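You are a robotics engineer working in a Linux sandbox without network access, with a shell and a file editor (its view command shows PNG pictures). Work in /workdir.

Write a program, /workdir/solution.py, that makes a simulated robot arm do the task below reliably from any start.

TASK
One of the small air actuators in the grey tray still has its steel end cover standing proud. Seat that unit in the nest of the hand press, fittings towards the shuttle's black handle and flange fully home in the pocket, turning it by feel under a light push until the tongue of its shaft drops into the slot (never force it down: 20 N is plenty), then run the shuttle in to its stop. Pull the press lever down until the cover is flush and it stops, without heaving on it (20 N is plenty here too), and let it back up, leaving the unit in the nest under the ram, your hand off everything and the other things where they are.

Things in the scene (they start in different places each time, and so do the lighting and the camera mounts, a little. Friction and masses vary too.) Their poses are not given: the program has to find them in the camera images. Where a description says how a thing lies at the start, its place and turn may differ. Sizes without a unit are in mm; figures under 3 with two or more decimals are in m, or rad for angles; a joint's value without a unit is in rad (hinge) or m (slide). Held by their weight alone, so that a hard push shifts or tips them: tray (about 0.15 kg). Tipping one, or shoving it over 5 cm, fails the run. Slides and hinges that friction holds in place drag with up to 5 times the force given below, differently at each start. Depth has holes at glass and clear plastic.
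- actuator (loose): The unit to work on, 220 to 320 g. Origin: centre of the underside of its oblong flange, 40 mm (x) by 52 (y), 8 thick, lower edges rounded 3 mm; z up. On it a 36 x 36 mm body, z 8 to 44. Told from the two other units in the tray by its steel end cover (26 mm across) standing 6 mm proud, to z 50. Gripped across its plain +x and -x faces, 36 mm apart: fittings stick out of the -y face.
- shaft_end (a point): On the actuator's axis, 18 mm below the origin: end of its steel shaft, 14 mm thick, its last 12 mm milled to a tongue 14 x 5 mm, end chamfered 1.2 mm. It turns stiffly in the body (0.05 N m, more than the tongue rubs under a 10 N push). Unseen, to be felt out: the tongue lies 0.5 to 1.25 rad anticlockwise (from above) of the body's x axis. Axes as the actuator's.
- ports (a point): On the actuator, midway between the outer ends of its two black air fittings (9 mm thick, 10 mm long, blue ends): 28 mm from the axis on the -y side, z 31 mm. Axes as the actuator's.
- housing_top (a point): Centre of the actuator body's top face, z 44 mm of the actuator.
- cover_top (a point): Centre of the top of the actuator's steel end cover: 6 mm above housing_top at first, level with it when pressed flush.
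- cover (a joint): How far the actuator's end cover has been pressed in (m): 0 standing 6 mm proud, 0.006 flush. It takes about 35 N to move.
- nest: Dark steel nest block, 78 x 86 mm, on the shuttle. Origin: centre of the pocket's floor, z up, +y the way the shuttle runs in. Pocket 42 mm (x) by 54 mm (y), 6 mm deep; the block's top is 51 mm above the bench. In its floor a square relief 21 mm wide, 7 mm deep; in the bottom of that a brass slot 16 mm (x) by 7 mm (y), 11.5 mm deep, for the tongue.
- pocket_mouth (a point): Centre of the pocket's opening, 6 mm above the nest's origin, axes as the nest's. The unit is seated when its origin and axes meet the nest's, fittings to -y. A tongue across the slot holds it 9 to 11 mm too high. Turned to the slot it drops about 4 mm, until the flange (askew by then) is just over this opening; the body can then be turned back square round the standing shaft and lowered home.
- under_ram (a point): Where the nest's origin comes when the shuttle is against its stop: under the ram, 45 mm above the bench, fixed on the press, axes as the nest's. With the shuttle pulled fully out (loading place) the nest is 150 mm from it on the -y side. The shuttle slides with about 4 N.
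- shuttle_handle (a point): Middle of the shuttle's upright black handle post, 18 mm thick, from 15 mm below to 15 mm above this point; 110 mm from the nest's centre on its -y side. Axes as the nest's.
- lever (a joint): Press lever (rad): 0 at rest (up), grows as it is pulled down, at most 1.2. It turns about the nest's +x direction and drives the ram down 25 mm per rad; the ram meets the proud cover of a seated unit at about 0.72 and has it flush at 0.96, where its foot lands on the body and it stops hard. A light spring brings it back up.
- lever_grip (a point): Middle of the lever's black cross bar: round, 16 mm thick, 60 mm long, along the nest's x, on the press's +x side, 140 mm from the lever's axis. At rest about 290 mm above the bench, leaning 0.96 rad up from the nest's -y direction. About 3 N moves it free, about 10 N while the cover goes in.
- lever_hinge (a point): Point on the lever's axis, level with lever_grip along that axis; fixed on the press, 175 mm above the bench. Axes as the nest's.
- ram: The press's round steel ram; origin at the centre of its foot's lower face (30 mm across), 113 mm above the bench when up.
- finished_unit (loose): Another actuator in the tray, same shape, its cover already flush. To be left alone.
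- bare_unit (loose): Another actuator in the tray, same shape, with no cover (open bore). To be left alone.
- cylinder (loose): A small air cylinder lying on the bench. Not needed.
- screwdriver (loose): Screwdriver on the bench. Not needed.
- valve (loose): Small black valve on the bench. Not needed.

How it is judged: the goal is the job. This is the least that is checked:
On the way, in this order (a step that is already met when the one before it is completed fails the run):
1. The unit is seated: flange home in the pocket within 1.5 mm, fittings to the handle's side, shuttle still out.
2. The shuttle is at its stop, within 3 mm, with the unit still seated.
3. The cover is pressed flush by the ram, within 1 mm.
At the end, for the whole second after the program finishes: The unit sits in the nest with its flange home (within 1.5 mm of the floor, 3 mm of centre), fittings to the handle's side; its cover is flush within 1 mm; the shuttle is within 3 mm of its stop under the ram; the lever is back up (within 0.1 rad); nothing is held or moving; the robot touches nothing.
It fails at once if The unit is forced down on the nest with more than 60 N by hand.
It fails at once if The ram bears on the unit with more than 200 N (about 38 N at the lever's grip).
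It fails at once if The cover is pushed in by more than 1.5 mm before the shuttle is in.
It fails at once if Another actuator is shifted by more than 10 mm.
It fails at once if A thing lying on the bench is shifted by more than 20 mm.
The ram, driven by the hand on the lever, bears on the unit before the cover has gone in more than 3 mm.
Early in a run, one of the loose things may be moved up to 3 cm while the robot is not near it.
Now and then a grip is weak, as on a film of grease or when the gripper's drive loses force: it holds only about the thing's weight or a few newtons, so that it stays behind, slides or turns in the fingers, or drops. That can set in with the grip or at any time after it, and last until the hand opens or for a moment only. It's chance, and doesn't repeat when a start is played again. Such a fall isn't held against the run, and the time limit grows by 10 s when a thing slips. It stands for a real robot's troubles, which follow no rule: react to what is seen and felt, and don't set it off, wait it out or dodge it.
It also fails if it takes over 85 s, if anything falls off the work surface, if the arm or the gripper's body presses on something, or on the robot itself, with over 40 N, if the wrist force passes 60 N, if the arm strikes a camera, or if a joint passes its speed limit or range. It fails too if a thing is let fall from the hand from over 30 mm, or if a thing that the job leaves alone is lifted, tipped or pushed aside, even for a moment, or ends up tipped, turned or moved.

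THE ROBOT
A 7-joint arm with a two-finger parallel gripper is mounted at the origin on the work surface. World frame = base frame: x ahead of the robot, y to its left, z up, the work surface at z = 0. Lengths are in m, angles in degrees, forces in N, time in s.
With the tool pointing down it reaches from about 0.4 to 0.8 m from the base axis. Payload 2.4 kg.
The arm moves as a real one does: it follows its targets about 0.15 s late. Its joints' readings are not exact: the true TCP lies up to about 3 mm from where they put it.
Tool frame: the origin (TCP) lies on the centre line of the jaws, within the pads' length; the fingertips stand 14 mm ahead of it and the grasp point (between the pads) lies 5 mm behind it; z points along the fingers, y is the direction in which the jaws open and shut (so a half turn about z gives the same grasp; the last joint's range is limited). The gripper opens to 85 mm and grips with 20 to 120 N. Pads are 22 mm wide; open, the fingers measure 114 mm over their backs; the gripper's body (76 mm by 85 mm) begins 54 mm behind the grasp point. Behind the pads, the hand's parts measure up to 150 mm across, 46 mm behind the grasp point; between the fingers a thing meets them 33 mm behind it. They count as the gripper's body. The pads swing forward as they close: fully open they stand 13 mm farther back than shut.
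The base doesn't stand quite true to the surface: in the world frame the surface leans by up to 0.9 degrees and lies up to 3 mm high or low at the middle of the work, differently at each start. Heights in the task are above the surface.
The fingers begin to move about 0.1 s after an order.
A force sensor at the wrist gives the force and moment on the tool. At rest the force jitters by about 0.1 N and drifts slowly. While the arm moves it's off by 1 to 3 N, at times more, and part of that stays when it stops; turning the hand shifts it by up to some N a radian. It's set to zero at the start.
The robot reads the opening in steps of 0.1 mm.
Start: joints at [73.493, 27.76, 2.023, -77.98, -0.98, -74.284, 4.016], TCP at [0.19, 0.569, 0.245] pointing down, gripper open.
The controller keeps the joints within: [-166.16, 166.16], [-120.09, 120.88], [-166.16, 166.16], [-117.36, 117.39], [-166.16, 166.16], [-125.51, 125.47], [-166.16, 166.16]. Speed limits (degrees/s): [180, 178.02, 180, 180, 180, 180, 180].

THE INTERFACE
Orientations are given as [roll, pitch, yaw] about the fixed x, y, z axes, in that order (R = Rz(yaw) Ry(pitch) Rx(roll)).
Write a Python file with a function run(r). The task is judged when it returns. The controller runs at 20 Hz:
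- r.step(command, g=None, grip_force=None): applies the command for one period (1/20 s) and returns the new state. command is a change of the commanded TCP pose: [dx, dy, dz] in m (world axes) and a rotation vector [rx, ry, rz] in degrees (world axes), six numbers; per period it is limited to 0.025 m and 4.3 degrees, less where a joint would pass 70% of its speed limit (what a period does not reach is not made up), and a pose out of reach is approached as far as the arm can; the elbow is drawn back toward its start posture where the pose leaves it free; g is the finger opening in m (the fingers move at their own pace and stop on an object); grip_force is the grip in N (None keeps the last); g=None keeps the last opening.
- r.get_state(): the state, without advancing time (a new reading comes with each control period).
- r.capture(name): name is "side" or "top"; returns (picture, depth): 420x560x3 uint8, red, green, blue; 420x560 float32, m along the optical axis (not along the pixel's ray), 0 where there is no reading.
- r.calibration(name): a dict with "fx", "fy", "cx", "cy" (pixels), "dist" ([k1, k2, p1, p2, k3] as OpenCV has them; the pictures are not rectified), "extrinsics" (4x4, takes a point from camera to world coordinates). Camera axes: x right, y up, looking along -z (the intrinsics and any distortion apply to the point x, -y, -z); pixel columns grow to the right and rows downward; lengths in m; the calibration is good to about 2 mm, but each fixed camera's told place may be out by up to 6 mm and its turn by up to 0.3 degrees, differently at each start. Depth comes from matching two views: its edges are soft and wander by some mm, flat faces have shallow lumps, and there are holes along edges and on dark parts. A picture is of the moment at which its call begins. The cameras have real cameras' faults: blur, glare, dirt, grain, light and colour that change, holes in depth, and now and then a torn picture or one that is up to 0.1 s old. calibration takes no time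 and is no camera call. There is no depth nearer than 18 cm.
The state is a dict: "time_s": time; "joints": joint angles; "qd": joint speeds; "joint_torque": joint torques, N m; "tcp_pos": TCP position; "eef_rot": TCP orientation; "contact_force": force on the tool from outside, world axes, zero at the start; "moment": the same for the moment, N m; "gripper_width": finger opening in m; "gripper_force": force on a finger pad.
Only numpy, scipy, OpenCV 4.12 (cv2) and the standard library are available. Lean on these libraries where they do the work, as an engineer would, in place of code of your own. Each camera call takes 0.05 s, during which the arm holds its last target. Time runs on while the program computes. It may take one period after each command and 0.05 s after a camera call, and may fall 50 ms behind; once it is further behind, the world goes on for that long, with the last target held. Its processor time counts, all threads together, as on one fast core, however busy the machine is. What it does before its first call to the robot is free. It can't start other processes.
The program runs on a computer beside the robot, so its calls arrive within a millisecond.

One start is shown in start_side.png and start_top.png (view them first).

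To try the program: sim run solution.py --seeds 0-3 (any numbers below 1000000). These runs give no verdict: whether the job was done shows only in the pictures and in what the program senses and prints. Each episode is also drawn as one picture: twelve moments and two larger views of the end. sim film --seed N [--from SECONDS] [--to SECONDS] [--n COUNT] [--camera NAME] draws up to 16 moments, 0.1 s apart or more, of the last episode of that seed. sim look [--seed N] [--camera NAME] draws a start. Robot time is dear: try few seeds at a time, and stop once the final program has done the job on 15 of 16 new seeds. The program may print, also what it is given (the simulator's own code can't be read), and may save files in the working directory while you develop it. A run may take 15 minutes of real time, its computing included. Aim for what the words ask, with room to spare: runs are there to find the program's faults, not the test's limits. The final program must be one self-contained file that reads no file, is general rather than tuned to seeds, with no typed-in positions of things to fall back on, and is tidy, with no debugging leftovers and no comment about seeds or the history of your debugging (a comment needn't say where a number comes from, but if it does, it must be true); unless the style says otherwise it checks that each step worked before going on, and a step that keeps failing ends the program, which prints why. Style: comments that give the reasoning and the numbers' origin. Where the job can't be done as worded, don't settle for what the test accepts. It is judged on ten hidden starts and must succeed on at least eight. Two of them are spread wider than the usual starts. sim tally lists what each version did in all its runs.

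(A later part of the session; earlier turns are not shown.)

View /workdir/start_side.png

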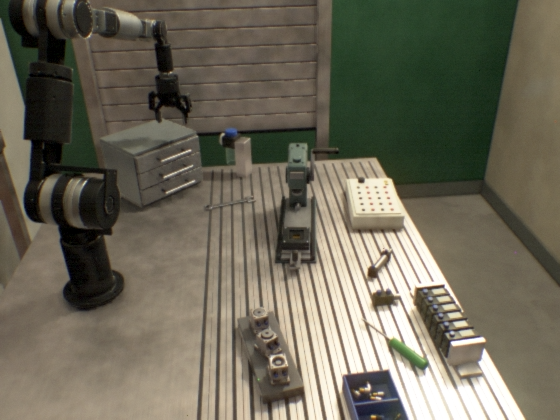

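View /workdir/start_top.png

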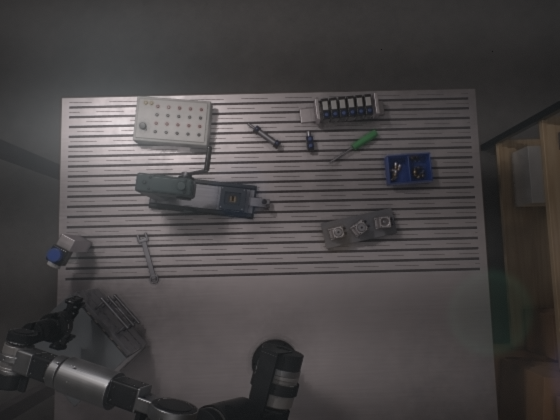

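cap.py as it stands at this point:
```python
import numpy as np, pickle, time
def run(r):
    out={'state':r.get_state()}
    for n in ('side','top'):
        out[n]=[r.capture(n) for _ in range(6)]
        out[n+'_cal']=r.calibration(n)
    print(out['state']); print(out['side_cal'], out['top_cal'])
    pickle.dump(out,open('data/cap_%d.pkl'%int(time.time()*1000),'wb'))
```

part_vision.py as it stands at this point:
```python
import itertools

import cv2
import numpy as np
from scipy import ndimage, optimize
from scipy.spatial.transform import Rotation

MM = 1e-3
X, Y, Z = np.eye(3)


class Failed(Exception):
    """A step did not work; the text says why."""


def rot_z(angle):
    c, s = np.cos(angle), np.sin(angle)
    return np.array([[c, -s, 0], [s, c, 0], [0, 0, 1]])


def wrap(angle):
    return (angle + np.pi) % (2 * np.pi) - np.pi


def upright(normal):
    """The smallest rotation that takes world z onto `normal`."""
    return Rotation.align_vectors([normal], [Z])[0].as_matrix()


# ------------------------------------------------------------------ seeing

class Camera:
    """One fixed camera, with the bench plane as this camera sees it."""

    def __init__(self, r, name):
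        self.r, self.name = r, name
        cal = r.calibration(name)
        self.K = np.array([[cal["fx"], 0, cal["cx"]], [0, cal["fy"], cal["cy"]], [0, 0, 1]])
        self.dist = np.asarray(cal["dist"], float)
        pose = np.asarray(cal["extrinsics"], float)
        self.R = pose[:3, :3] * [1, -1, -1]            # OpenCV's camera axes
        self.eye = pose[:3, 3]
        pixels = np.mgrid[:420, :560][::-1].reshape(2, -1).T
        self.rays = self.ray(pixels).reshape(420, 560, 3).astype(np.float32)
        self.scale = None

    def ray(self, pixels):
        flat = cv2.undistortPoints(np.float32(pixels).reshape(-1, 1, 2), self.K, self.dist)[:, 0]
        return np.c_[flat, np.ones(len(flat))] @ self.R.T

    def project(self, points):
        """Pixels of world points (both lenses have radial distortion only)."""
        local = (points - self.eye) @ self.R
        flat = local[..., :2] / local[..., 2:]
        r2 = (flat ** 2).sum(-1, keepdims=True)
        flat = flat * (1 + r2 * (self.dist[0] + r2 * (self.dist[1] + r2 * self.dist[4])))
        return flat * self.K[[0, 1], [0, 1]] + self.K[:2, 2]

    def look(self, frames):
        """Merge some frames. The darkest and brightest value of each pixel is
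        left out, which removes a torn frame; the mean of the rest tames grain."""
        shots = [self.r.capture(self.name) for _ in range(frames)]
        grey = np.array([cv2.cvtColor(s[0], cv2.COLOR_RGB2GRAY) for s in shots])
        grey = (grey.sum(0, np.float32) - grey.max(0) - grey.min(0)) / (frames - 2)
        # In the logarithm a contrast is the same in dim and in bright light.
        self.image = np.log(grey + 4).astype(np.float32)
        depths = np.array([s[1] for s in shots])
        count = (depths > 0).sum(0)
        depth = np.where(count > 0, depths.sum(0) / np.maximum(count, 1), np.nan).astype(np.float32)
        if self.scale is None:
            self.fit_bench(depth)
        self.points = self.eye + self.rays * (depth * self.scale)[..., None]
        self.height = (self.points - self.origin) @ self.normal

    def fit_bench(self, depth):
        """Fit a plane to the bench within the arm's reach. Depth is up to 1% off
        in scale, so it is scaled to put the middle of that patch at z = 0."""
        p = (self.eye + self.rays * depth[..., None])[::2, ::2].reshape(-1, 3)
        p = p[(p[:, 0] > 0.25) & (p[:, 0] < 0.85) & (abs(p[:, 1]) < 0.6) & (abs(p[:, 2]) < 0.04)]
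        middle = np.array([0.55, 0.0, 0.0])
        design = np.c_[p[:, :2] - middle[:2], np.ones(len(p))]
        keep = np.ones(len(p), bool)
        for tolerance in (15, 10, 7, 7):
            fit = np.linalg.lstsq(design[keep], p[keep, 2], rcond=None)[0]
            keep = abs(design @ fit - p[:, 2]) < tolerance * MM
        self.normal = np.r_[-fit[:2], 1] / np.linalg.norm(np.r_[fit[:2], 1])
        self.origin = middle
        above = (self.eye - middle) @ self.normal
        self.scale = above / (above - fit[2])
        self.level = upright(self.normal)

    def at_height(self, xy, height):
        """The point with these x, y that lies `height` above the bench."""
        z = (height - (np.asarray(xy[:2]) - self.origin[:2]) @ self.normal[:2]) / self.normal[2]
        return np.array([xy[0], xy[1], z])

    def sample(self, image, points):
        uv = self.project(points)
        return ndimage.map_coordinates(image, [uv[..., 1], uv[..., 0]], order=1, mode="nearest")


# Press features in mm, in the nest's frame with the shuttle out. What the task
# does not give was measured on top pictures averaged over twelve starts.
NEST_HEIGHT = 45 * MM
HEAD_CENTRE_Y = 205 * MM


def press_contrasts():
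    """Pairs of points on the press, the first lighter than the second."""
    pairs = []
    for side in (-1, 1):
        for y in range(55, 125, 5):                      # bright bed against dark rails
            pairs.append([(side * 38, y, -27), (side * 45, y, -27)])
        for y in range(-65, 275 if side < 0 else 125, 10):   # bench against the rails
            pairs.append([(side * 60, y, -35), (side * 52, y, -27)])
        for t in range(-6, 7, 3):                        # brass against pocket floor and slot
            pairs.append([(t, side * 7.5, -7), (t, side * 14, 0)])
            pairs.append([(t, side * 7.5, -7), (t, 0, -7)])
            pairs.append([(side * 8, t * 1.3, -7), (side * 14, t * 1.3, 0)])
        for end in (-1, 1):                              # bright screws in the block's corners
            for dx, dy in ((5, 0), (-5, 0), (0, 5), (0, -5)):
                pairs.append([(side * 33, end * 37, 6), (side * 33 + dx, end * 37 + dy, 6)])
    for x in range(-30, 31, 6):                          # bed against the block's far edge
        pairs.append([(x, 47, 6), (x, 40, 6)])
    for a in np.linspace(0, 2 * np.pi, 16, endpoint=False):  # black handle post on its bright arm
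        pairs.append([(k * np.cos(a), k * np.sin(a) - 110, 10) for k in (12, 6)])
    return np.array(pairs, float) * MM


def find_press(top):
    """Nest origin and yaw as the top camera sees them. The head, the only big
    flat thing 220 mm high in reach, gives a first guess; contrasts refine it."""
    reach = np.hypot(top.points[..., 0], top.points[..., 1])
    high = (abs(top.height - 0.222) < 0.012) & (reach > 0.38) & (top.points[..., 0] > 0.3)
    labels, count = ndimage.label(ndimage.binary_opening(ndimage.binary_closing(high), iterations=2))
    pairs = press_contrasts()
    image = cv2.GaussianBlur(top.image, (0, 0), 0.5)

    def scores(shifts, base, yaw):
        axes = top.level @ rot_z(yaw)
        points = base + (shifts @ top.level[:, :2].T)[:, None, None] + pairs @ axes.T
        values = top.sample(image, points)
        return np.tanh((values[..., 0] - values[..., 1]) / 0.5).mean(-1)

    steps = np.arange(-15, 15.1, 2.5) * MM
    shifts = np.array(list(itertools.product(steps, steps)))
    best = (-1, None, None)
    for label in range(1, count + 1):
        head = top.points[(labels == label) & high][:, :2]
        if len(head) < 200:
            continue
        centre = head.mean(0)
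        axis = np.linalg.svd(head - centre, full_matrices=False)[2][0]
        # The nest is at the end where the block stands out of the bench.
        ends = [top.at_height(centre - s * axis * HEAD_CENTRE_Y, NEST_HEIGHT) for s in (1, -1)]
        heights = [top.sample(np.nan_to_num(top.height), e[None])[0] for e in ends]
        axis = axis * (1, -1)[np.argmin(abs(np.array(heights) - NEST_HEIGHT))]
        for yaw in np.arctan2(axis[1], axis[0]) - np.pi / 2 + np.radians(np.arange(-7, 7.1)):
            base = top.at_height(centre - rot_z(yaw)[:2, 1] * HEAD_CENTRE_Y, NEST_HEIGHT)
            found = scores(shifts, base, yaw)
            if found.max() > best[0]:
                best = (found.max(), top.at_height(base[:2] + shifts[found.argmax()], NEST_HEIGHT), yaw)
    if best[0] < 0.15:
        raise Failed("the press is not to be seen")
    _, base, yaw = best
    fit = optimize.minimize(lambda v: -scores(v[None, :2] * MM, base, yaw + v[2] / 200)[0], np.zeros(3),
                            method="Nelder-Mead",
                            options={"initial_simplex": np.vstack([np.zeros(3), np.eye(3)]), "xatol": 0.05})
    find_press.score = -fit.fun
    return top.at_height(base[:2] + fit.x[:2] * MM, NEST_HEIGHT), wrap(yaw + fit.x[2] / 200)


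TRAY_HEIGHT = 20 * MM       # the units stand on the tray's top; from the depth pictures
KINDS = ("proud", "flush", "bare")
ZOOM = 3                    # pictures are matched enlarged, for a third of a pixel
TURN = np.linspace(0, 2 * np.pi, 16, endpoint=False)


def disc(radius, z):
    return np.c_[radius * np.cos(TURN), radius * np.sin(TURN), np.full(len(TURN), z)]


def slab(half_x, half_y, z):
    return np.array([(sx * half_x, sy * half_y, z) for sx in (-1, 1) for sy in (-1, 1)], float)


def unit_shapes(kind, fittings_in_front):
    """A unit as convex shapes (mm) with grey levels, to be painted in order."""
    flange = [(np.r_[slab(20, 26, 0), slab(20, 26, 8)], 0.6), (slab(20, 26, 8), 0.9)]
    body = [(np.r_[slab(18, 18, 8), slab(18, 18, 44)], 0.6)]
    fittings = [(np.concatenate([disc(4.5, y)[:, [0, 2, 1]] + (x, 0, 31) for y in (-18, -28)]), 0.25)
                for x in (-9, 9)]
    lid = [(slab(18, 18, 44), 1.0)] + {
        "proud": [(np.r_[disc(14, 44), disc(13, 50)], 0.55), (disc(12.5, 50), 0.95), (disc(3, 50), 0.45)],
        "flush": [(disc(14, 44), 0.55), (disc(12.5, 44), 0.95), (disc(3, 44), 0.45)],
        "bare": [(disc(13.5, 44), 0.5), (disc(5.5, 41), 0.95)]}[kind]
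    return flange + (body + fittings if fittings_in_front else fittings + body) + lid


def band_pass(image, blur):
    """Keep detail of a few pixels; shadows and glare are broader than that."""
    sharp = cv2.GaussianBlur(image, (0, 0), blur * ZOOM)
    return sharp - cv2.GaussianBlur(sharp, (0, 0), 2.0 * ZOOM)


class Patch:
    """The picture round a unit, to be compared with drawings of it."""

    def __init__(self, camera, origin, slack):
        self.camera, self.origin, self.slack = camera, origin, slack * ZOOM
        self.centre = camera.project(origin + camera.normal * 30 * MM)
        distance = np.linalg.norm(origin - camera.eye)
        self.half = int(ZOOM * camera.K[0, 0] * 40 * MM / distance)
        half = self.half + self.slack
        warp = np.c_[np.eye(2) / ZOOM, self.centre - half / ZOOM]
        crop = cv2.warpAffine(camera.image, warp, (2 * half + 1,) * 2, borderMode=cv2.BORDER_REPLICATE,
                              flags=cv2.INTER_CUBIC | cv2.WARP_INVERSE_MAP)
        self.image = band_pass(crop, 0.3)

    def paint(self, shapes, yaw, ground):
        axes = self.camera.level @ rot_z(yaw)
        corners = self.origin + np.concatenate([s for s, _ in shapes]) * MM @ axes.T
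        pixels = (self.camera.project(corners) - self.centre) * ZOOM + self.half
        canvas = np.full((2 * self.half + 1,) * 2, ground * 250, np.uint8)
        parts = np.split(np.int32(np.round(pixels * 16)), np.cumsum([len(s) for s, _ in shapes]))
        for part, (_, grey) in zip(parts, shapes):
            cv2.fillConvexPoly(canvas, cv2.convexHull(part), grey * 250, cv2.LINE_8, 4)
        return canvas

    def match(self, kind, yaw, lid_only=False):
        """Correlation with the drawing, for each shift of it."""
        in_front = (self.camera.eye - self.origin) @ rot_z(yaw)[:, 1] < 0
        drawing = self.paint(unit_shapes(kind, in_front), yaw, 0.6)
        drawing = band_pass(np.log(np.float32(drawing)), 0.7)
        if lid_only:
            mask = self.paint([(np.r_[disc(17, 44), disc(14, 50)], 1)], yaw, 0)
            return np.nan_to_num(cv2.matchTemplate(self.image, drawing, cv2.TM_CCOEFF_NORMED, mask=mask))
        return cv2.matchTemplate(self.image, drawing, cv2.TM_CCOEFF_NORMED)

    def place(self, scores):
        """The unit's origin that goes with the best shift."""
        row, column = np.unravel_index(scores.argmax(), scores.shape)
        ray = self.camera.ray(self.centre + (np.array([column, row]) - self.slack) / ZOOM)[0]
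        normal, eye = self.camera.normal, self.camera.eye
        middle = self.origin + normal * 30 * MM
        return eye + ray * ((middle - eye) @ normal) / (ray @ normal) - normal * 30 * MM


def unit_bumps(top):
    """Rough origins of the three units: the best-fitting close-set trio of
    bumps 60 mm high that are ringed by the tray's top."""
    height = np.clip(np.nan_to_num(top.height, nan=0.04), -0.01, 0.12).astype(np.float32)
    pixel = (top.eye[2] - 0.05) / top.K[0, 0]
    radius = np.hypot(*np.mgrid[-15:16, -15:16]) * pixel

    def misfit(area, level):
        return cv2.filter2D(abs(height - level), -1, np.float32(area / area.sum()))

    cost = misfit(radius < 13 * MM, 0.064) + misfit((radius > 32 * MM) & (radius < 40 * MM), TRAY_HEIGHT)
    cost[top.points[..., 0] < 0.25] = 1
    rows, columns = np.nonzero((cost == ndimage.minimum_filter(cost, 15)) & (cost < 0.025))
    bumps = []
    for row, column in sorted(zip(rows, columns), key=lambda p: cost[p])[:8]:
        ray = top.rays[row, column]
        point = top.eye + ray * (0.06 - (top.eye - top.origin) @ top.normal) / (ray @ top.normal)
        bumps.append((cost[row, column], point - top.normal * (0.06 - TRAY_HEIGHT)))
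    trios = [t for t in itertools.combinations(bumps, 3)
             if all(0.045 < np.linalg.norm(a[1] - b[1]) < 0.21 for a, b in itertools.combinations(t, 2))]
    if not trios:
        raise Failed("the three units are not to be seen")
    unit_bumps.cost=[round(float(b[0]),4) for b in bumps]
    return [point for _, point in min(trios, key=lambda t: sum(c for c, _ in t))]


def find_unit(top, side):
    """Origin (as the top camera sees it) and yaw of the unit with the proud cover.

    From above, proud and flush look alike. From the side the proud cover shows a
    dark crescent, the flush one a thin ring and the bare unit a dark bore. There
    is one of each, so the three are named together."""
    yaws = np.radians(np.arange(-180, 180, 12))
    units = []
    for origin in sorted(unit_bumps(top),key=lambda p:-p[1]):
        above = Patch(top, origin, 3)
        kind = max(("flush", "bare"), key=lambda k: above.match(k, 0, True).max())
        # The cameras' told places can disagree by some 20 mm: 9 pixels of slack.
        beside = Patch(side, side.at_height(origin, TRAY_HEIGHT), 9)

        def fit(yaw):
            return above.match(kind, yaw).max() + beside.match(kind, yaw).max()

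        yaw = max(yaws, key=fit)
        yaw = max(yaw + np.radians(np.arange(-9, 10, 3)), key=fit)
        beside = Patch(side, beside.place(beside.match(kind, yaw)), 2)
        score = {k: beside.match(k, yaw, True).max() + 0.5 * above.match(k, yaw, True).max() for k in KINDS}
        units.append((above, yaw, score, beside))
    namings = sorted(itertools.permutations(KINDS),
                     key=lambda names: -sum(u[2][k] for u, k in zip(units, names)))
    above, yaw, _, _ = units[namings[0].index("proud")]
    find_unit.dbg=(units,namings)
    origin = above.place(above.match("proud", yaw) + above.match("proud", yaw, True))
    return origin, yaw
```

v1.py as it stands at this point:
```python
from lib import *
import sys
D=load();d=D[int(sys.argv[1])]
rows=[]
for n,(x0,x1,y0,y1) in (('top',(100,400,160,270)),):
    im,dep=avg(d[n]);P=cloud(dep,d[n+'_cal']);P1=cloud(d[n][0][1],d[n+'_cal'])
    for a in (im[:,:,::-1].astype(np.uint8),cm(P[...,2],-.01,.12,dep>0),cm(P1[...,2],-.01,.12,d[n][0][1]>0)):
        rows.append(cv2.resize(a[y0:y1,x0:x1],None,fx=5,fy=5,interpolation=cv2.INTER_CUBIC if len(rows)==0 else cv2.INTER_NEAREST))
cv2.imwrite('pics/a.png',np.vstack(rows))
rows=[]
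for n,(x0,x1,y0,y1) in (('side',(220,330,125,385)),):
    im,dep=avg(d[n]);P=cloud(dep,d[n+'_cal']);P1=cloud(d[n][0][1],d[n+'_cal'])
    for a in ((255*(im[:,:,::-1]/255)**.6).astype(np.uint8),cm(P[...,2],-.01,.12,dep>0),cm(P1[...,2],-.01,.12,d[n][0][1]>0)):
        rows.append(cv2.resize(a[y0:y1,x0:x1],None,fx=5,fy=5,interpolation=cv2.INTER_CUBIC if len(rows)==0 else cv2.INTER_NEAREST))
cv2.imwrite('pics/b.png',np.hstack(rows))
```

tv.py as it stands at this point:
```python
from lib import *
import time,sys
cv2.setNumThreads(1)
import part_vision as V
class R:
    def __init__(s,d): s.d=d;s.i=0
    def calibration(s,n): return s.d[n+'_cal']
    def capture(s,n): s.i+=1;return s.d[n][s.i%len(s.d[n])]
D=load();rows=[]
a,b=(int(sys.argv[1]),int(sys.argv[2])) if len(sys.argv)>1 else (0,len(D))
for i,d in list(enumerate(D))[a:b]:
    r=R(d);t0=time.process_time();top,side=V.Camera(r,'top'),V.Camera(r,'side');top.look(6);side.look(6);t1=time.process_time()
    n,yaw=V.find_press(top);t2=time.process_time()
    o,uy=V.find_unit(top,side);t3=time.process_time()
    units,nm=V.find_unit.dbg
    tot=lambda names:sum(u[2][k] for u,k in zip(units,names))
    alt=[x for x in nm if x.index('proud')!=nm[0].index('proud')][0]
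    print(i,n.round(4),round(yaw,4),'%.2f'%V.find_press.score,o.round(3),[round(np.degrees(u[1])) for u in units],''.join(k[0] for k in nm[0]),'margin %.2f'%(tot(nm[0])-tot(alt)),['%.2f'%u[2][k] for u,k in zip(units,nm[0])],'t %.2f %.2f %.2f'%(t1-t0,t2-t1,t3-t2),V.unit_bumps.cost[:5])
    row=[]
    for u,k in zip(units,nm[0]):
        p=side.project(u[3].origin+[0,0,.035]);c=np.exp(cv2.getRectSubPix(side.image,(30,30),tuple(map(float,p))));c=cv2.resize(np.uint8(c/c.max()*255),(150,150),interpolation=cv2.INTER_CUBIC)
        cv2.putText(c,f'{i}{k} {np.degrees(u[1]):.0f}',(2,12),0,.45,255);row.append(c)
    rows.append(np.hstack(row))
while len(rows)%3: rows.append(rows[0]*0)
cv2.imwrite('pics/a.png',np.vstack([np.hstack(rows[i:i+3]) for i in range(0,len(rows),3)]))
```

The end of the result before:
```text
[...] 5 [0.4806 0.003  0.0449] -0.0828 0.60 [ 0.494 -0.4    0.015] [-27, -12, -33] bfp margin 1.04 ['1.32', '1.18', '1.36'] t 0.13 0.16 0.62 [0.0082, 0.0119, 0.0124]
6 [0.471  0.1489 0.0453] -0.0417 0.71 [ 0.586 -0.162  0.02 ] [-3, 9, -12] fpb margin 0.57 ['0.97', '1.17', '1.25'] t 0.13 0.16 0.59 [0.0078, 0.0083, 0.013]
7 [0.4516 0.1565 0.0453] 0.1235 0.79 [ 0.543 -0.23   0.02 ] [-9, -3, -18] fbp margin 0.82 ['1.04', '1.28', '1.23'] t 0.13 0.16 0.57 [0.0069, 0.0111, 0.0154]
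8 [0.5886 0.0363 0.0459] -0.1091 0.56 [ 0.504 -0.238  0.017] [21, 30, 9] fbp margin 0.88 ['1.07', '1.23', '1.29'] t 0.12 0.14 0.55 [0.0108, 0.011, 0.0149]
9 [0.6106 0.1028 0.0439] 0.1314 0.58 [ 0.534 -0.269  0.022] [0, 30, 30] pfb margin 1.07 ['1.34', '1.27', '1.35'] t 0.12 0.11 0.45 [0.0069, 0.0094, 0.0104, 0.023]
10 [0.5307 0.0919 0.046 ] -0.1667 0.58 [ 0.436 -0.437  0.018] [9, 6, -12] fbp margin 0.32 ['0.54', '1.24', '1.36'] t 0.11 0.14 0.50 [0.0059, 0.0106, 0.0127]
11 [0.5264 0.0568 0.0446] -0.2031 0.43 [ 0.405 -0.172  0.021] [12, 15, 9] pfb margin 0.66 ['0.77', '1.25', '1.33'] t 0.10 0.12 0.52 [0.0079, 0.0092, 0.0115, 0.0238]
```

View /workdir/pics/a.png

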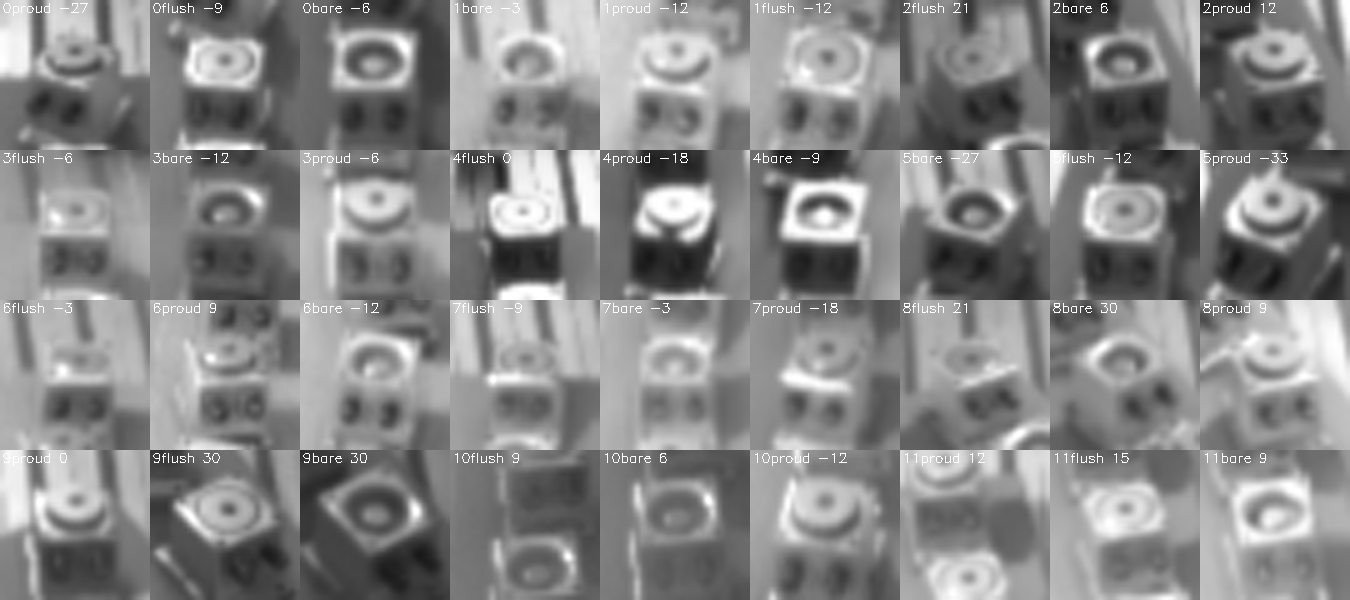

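```bash
cd /workdir; python3 - <<'E'
s=open('part_vision.py').read()
a=s.index("    yaws = np.radians(np.arange(-180");b=s.index("    namings = sorted")
s=s[:a]+'''    aboves = [Patch(top, origin, 3) for origin in sorted(unit_bumps(top),key=lambda p:-p[1])]
    lids = [{k: patch.match(k, 0, True) for k in KINDS} for patch in aboves]
    origins = [side.at_height(patch.place(sum(lid.values())), TRAY_HEIGHT) for patch, lid in zip(aboves, lids)]
    # The cameras' told places can disagree by some 25 mm (11 pixels), but by the
    # same for all three units, so one shift is sought for them together.
    wide = [Patch(side, origin, 11) for origin in origins]
    agreement = sum(np.max([patch.match(k, 0, True) for k in KINDS], 0) for patch in wide)
    units = []
    for above, lid, patch in zip(aboves, lids, wide):
        beside = Patch(side, patch.place(agreement), 2)
        kind = max(KINDS, key=lambda k: beside.match(k, 0, True).max() + lid[k].max())

        def fit(yaw):
            return above.match(kind, yaw).max() + beside.match(kind, yaw).max()

        yaw = max(np.radians(np.arange(-180, 180, 12)), key=fit)
        yaw = max(yaw + np.radians(np.arange(-9, 10, 3)), key=fit)
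        score = {k: beside.match(k, yaw, True).max() + 0.5 * lid[k].max() for k in KINDS}
        units.append((above, yaw, score, beside))
'''+s[b:]
s=s.replace("steps = np.arange(-15, 15.1, 2.5) * MM\n    shifts = np.array(list(itertools.product(steps, steps)))","shifts = np.array(list(itertools.product(np.arange(-12, 13, 3), np.arange(-30, 31, 3)))) * MM")
s=s.replace("points = base + (shifts @ top.level[:, :2].T)[:, None, None] + pairs @ axes.T","points = base + (shifts @ axes[:, :2].T)[:, None, None] + pairs @ axes.T")
s=s.replace("best = (found.max(), top.at_height(base[:2] + shifts[found.argmax()], NEST_HEIGHT), yaw)","best = (found.max(), base + top.level @ rot_z(yaw)[:, :2] @ shifts[found.argmax()], yaw)")
s=s.replace("return top.at_height(base[:2] + fit.x[:2] * MM, NEST_HEIGHT), wrap","return base + top.level @ rot_z(yaw)[:, :2] @ fit.x[:2] * MM, wrap")
open('part_vision.py','w').write(s)
E
sim run cap.py --seeds 12-35 | grep -c ran
cat >> tv.py <<'E'
E
sed -i 's/^    o,uy=V.find_unit/    PR.append((top,n,yaw));o,uy=V.find_unit/; s/^D=load();rows=\[\]/D=load();rows=[];PR=[]/' tv.py
cat >> tv.py <<'E'
def rect(top,n,yaw,z,s=.5):
    Xg,Yg=np.meshgrid(np.arange(-80,130,s)*1e-3,np.arange(-160,320,s)*1e-3,indexing='ij')
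    p=top.project(n+np.stack([Xg,Yg,Xg*0+z-.045],-1)@(top.level@V.rot_z(yaw)).T).astype(np.float32)
    a=cv2.remap(top.image,p[...,0],p[...,1],cv2.INTER_CUBIC);return a-np.median(a)
rows=[]
for z in (.018,.051,.222,.29):
    A=np.exp(np.mean([rect(*p,z) for p in PR],0));A=cv2.cvtColor(np.uint8(np.clip(A*170,0,255)),cv2.COLOR_GRAY2BGR)
    for y in range(-160,320,20): cv2.line(A,((y+160)*2,0),((y+160)*2,8),(0,0,255));cv2.putText(A,str(y),((y+160)*2-10,20),0,.35,(0,0,255))
    for x in range(-80,130,20): cv2.line(A,(0,(x+80)*2),(8,(x+80)*2),(0,0,255));cv2.putText(A,str(x),(10,(x+80)*2+4),0,.35,(0,0,255))
    A[160,::4]=(0,0,255);A[::4,320]=(0,0,255)
    rows.append(A)
cv2.imwrite('pics/b.png',np.vstack(rows))
rows=[np.uint8(np.clip(np.exp(rect(*p,.03,1.2))*170,0,255)) for p in PR]
while len(rows)%4: rows.append(rows[0]*0)
for A in rows: A[67,::4]=255;A[::4,133]=255
cv2.imwrite('pics/c.png',np.vstack([np.hstack(rows[i:i+4]) for i in range(0,len(rows),4)]))
E
OMP_NUM_THREADS=1 python3 tv.py
```

View /workdir/pics/a.png

View /workdir/pics/b.png

View /workdir/pics/c.png

```text
24
0 [0.4982 0.1807 0.0467] -0.2043 0.45 [ 0.465 -0.14   0.019] [-27, -9, -6] pfb margin 1.02 ['1.24', '1.20', '1.40'] t 0.13 0.16 0.51 [0.0067, 0.0091, 0.0103]
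1 [0.5053 0.0323 0.0453] -0.1846 0.57 [ 0.546 -0.339  0.021] [-6, -12, -12] bpf margin 1.03 ['1.21', '1.30', '1.11'] t 0.12 0.16 0.53 [0.0102, 0.0105, 0.0115]
2 [0.5041 0.1304 0.0443] 0.0473 0.64 [ 0.514 -0.303  0.02 ] [21, 6, 12] fbp margin 1.23 ['1.13', '1.35', '1.30'] t 0.12 0.16 0.53 [0.0108, 0.0128, 0.0143]
3 [0.6217 0.0736 0.0445] 0.2085 0.46 [ 0.54  -0.31   0.019] [-6, -12, -6] fbp margin 1.18 ['1.05', '1.28', '1.32'] t 0.13 0.17 0.54 [0.0081, 0.0083, 0.0105]
4 [0.531  0.1538 0.0466] -0.1731 0.72 [ 0.522 -0.17   0.018] [0, -18, -9] fpb margin 0.85 ['0.99', '1.08', '1.31'] t 0.12 0.17 0.53 [0.0086, 0.009, 0.014]
5 [0.4805 0.003  0.0449] -0.0828 0.60 [ 0.494 -0.4    0.015] [-27, -12, -33] bfp margin 0.99 ['1.33', '1.15', '1.34'] t 0.13 0.17 0.55 [0.0082, 0.0119, 0.0124]
6 [0.471  0.1489 0.0453] -0.042 0.71 [ 0.586 -0.162  0.02 ] [-3, 9, -12] fpb margin 0.59 ['0.96', '1.17', '1.25'] t 0.13 0.17 0.58 [0.0078, 0.0083, 0.013]
7 [0.4516 0.1565 0.0453] 0.1237 0.79 [ 0.543 -0.23   0.02 ] [-9, -3, -18] fbp margin 0.80 ['1.06', '1.28', '1.21'] t 0.14 0.19 0.59 [0.0069, 0.0111, 0.0154]
8 [0.5886 0.0363 0.0459] -0.109 0.56 [ 0.504 -0.238  0.017] [21, 30, 9] fbp margin 0.88 ['1.07', '1.24', '1.30'] t 0.15 0.18 0.59 [0.0108, 0.011, 0.0149]
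9 [0.6106 0.1027 0.0439] 0.1313 0.58 [ 0.534 -0.269  0.022] [0, 30, 30] pfb margin 1.07 ['1.34', '1.24', '1.33'] t 0.11 0.11 0.44 [0.0069, 0.0094, 0.0104, 0.023]
10 [0.5307 0.0919 0.046 ] -0.1669 0.58 [ 0.436 -0.437  0.018] [9, 6, -12] fbp margin 0.99 ['1.10', '1.23', '1.36'] t 0.13 0.18 0.49 [0.0059, 0.0106, 0.0127]
11 [0.5263 0.0568 0.0446] -0.2034 0.43 [ 0.405 -0.172  0.021] [9, 15, 9] pfb margin 1.16 ['1.18', '1.24', '1.33'] t 0.11 0.18 0.58 [0.0079, 0.0092, 0.0115, 0.0238]
12 [0.4818 0.2133 0.048 ] -0.1899 0.59 [ 0.444 -0.25   0.016] [-9, -6, 0] fbp margin 1.13 ['1.06', '1.22', '1.28'] t 0.14 0.19 0.64 [0.0087, 0.0098, 0.0154, 0.0234]
13 [0.4682 0.0385 0.0443] 0.1649 0.58 [ 0.384 -0.405  0.022] [-24, -27, -45] fbp margin 1.05 ['1.07', '1.32', '1.26'] t 0.14 0.18 0.65 [0.007, 0.0089, 0.0124]
14 [0.4628 0.1587 0.0462] -0.1024 0.52 [ 0.448 -0.184  0.02 ] [-6, 9, -6] fpb margin 1.18 ['1.18', '1.28', '1.31'] t 0.13 0.18 0.44 [0.0077, 0.0084, 0.0088, 0.0191]
15 [0.5562 0.1427 0.0445] -0.1359 0.69 [ 0.424 -0.424  0.02 ] [-12, -6, -3] bfp margin 0.84 ['1.29', '1.26', '1.35'] t 0.12 0.16 0.60 [0.0083, 0.0092, 0.0154, 0.0247]
16 [ 0.5669 -0.037   0.0454] -0.071 0.65 [ 0.393 -0.316  0.023] [-171, 24, 24] bfp margin 0.90 ['1.12', '0.98', '1.24'] t 0.12 0.17 0.54 [0.0088, 0.0104, 0.0127]
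17 [0.5149 0.0461 0.0451] -0.1798 0.60 [ 0.513 -0.168  0.018] [-24, -9, -18] pbf margin 0.88 ['1.15', '1.23', '1.21'] t 0.14 0.18 0.54 [0.0075, 0.008, 0.0095, 0.0238]
18 [0.4424 0.0123 0.0435] -0.1734 0.53 [ 0.369 -0.406  0.015] [-24, -12, 0] fbp margin 1.04 ['1.09', '1.24', '1.30'] t 0.14 0.16 0.57 [0.0099, 0.0115, 0.0159]
19 [0.5077 0.1111 0.0465] -0.0475 0.69 [ 0.373 -0.231  0.017] [-18, -30, -36] pbf margin 1.02 ['1.33', '1.32', '0.98'] t 0.10 0.12 0.42 [0.0088, 0.009, 0.0112]
20 [0.5096 0.1267 0.0428] 0.0109 0.61 [ 0.41  -0.132  0.021] [-12, 6, -9] pfb margin 1.02 ['1.12', '1.25', '1.32'] t 0.11 0.11 0.41 [0.0095, 0.0117, 0.0127, 0.0247]
21 [0.5388 0.1666 0.0445] 0.0829 0.65 [ 0.494 -0.055  0.02 ] [3, 33, 30] pbf margin 1.05 ['1.26', '1.30', '1.11'] t 0.11 0.11 0.37 [0.0077, 0.0092, 0.0133, 0.0243]
22 [0.488  0.085  0.0438] -0.1645 0.55 [ 0.549 -0.118  0.021] [3, 9, 18] pfb margin 0.89 ['1.21', '1.12', '1.27'] t 0.09 0.10 0.41 [0.0073, 0.0087, 0.011, 0.0242]
23 [0.5156 0.1967 0.0445] -0.1676 0.59 [ 0.592 -0.105  0.02 ] [9, 3, 0] pfb margin 1.09 ['1.24', '1.11', '1.30'] t 0.10 0.12 0.58 [0.0053, 0.0091, 0.01, 0.0249]
24 [0.6151 0.0387 0.0446] 0.0881 0.55 [ 0.489 -0.287  0.021] [-45, -27, -42] pbf margin 0.94 ['1.23', '1.26', '1.24'] t 0.14 0.18 0.62 [0.0086, 0.0094, 0.0111, 0.0242]
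25 [0.477  0.1356 0.0454] -0.0447 0.55 [ 0.5   -0.288  0.022] [15, 12, 39] fbp margin 1.01 ['1.10', '1.28', '1.22'] t 0.12 0.18 0.59 [0.0067, 0.008, 0.0122, 0.0184, 0.0231]
26 [0.4535 0.1943 0.0469] 0.0038 0.77 [ 0.409 -0.178  0.016] [-12, -12, -3] bpf margin 1.01 ['1.32', '1.28', '1.17'] t 0.14 0.19 0.60 [0.0075, 0.011, 0.0122, 0.0233]
27 [0.4389 0.1221 0.0445] -0.0654 0.59 [ 0.507 -0.142  0.019] [-30, -18, -18] pfb margin 0.95 ['1.07', '1.12', '1.34'] t 0.14 0.19 0.46 [0.0081, 0.0101, 0.0112]
28 [0.481  0.0596 0.0446] -0.1876 0.65 [ 0.469 -0.338  0.019] [9, 36, 15] bpf margin 0.89 ['1.27', '1.27', '1.21'] t 0.11 0.14 0.46 [0.0074, 0.012, 0.0132]
29 [0.5768 0.0278 0.0445] -0.0954 0.56 [ 0.515 -0.421  0.026] [6, 24, 18] fbp margin 1.12 ['1.15', '1.37', '1.38'] t 0.12 0.12 0.50 [0.0067, 0.0097, 0.0104]
30 [0.5112 0.0985 0.0448] -0.0151 0.55 [ 0.433 -0.367  0.015] [-21, -39, -3] bfp margin 1.12 ['1.28', '1.17', '1.27'] t 0.13 0.18 0.57 [0.011, 0.0124, 0.0148]
31 [0.4426 0.1971 0.0425] 0.0461 0.72 [ 0.526 -0.205  0.021] [-9, -9, -6] fpb margin 0.77 ['0.94', '1.16', '1.26'] t 0.13 0.16 0.49 [0.0091, 0.0094, 0.0097]
32 [0.4471 0.1247 0.0447] -0.0586 0.38 [ 0.539 -0.224  0.019] [-6, -9, -3] fbp margin 1.11 ['1.06', '1.30', '1.38'] t 0.13 0.18 0.54 [0.0087, 0.0097, 0.0105]
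33 [0.5804 0.1005 0.0442] -0.0983 0.57 [ 0.522 -0.283  0.022] [0, -6, -27] fbp margin 1.20 ['1.19', '1.28', '1.36'] t 0.13 0.18 0.43 [0.0066, 0.0068, 0.0088]
34 [0.494  0.0791 0.0451] 0.0777 0.61 [ 0.397 -0.301  0.02 ] [36, 33, 33] fbp margin 0.62 ['0.92', '1.15', '1.20'] t 0.10 0.12 0.41 [0.0086, 0.0088, 0.0113, 0.0211]
35 [0.5746 0.0021 0.045 ] 0.2029 0.58 [ 0.52  -0.274  0.017] [-3, 3, 3] pbf margin 1.10 ['1.31', '1.30', '1.20'] t 0.10 0.11 0.45 [0.0094, 0.0102, 0.0152, 0.0243]
```

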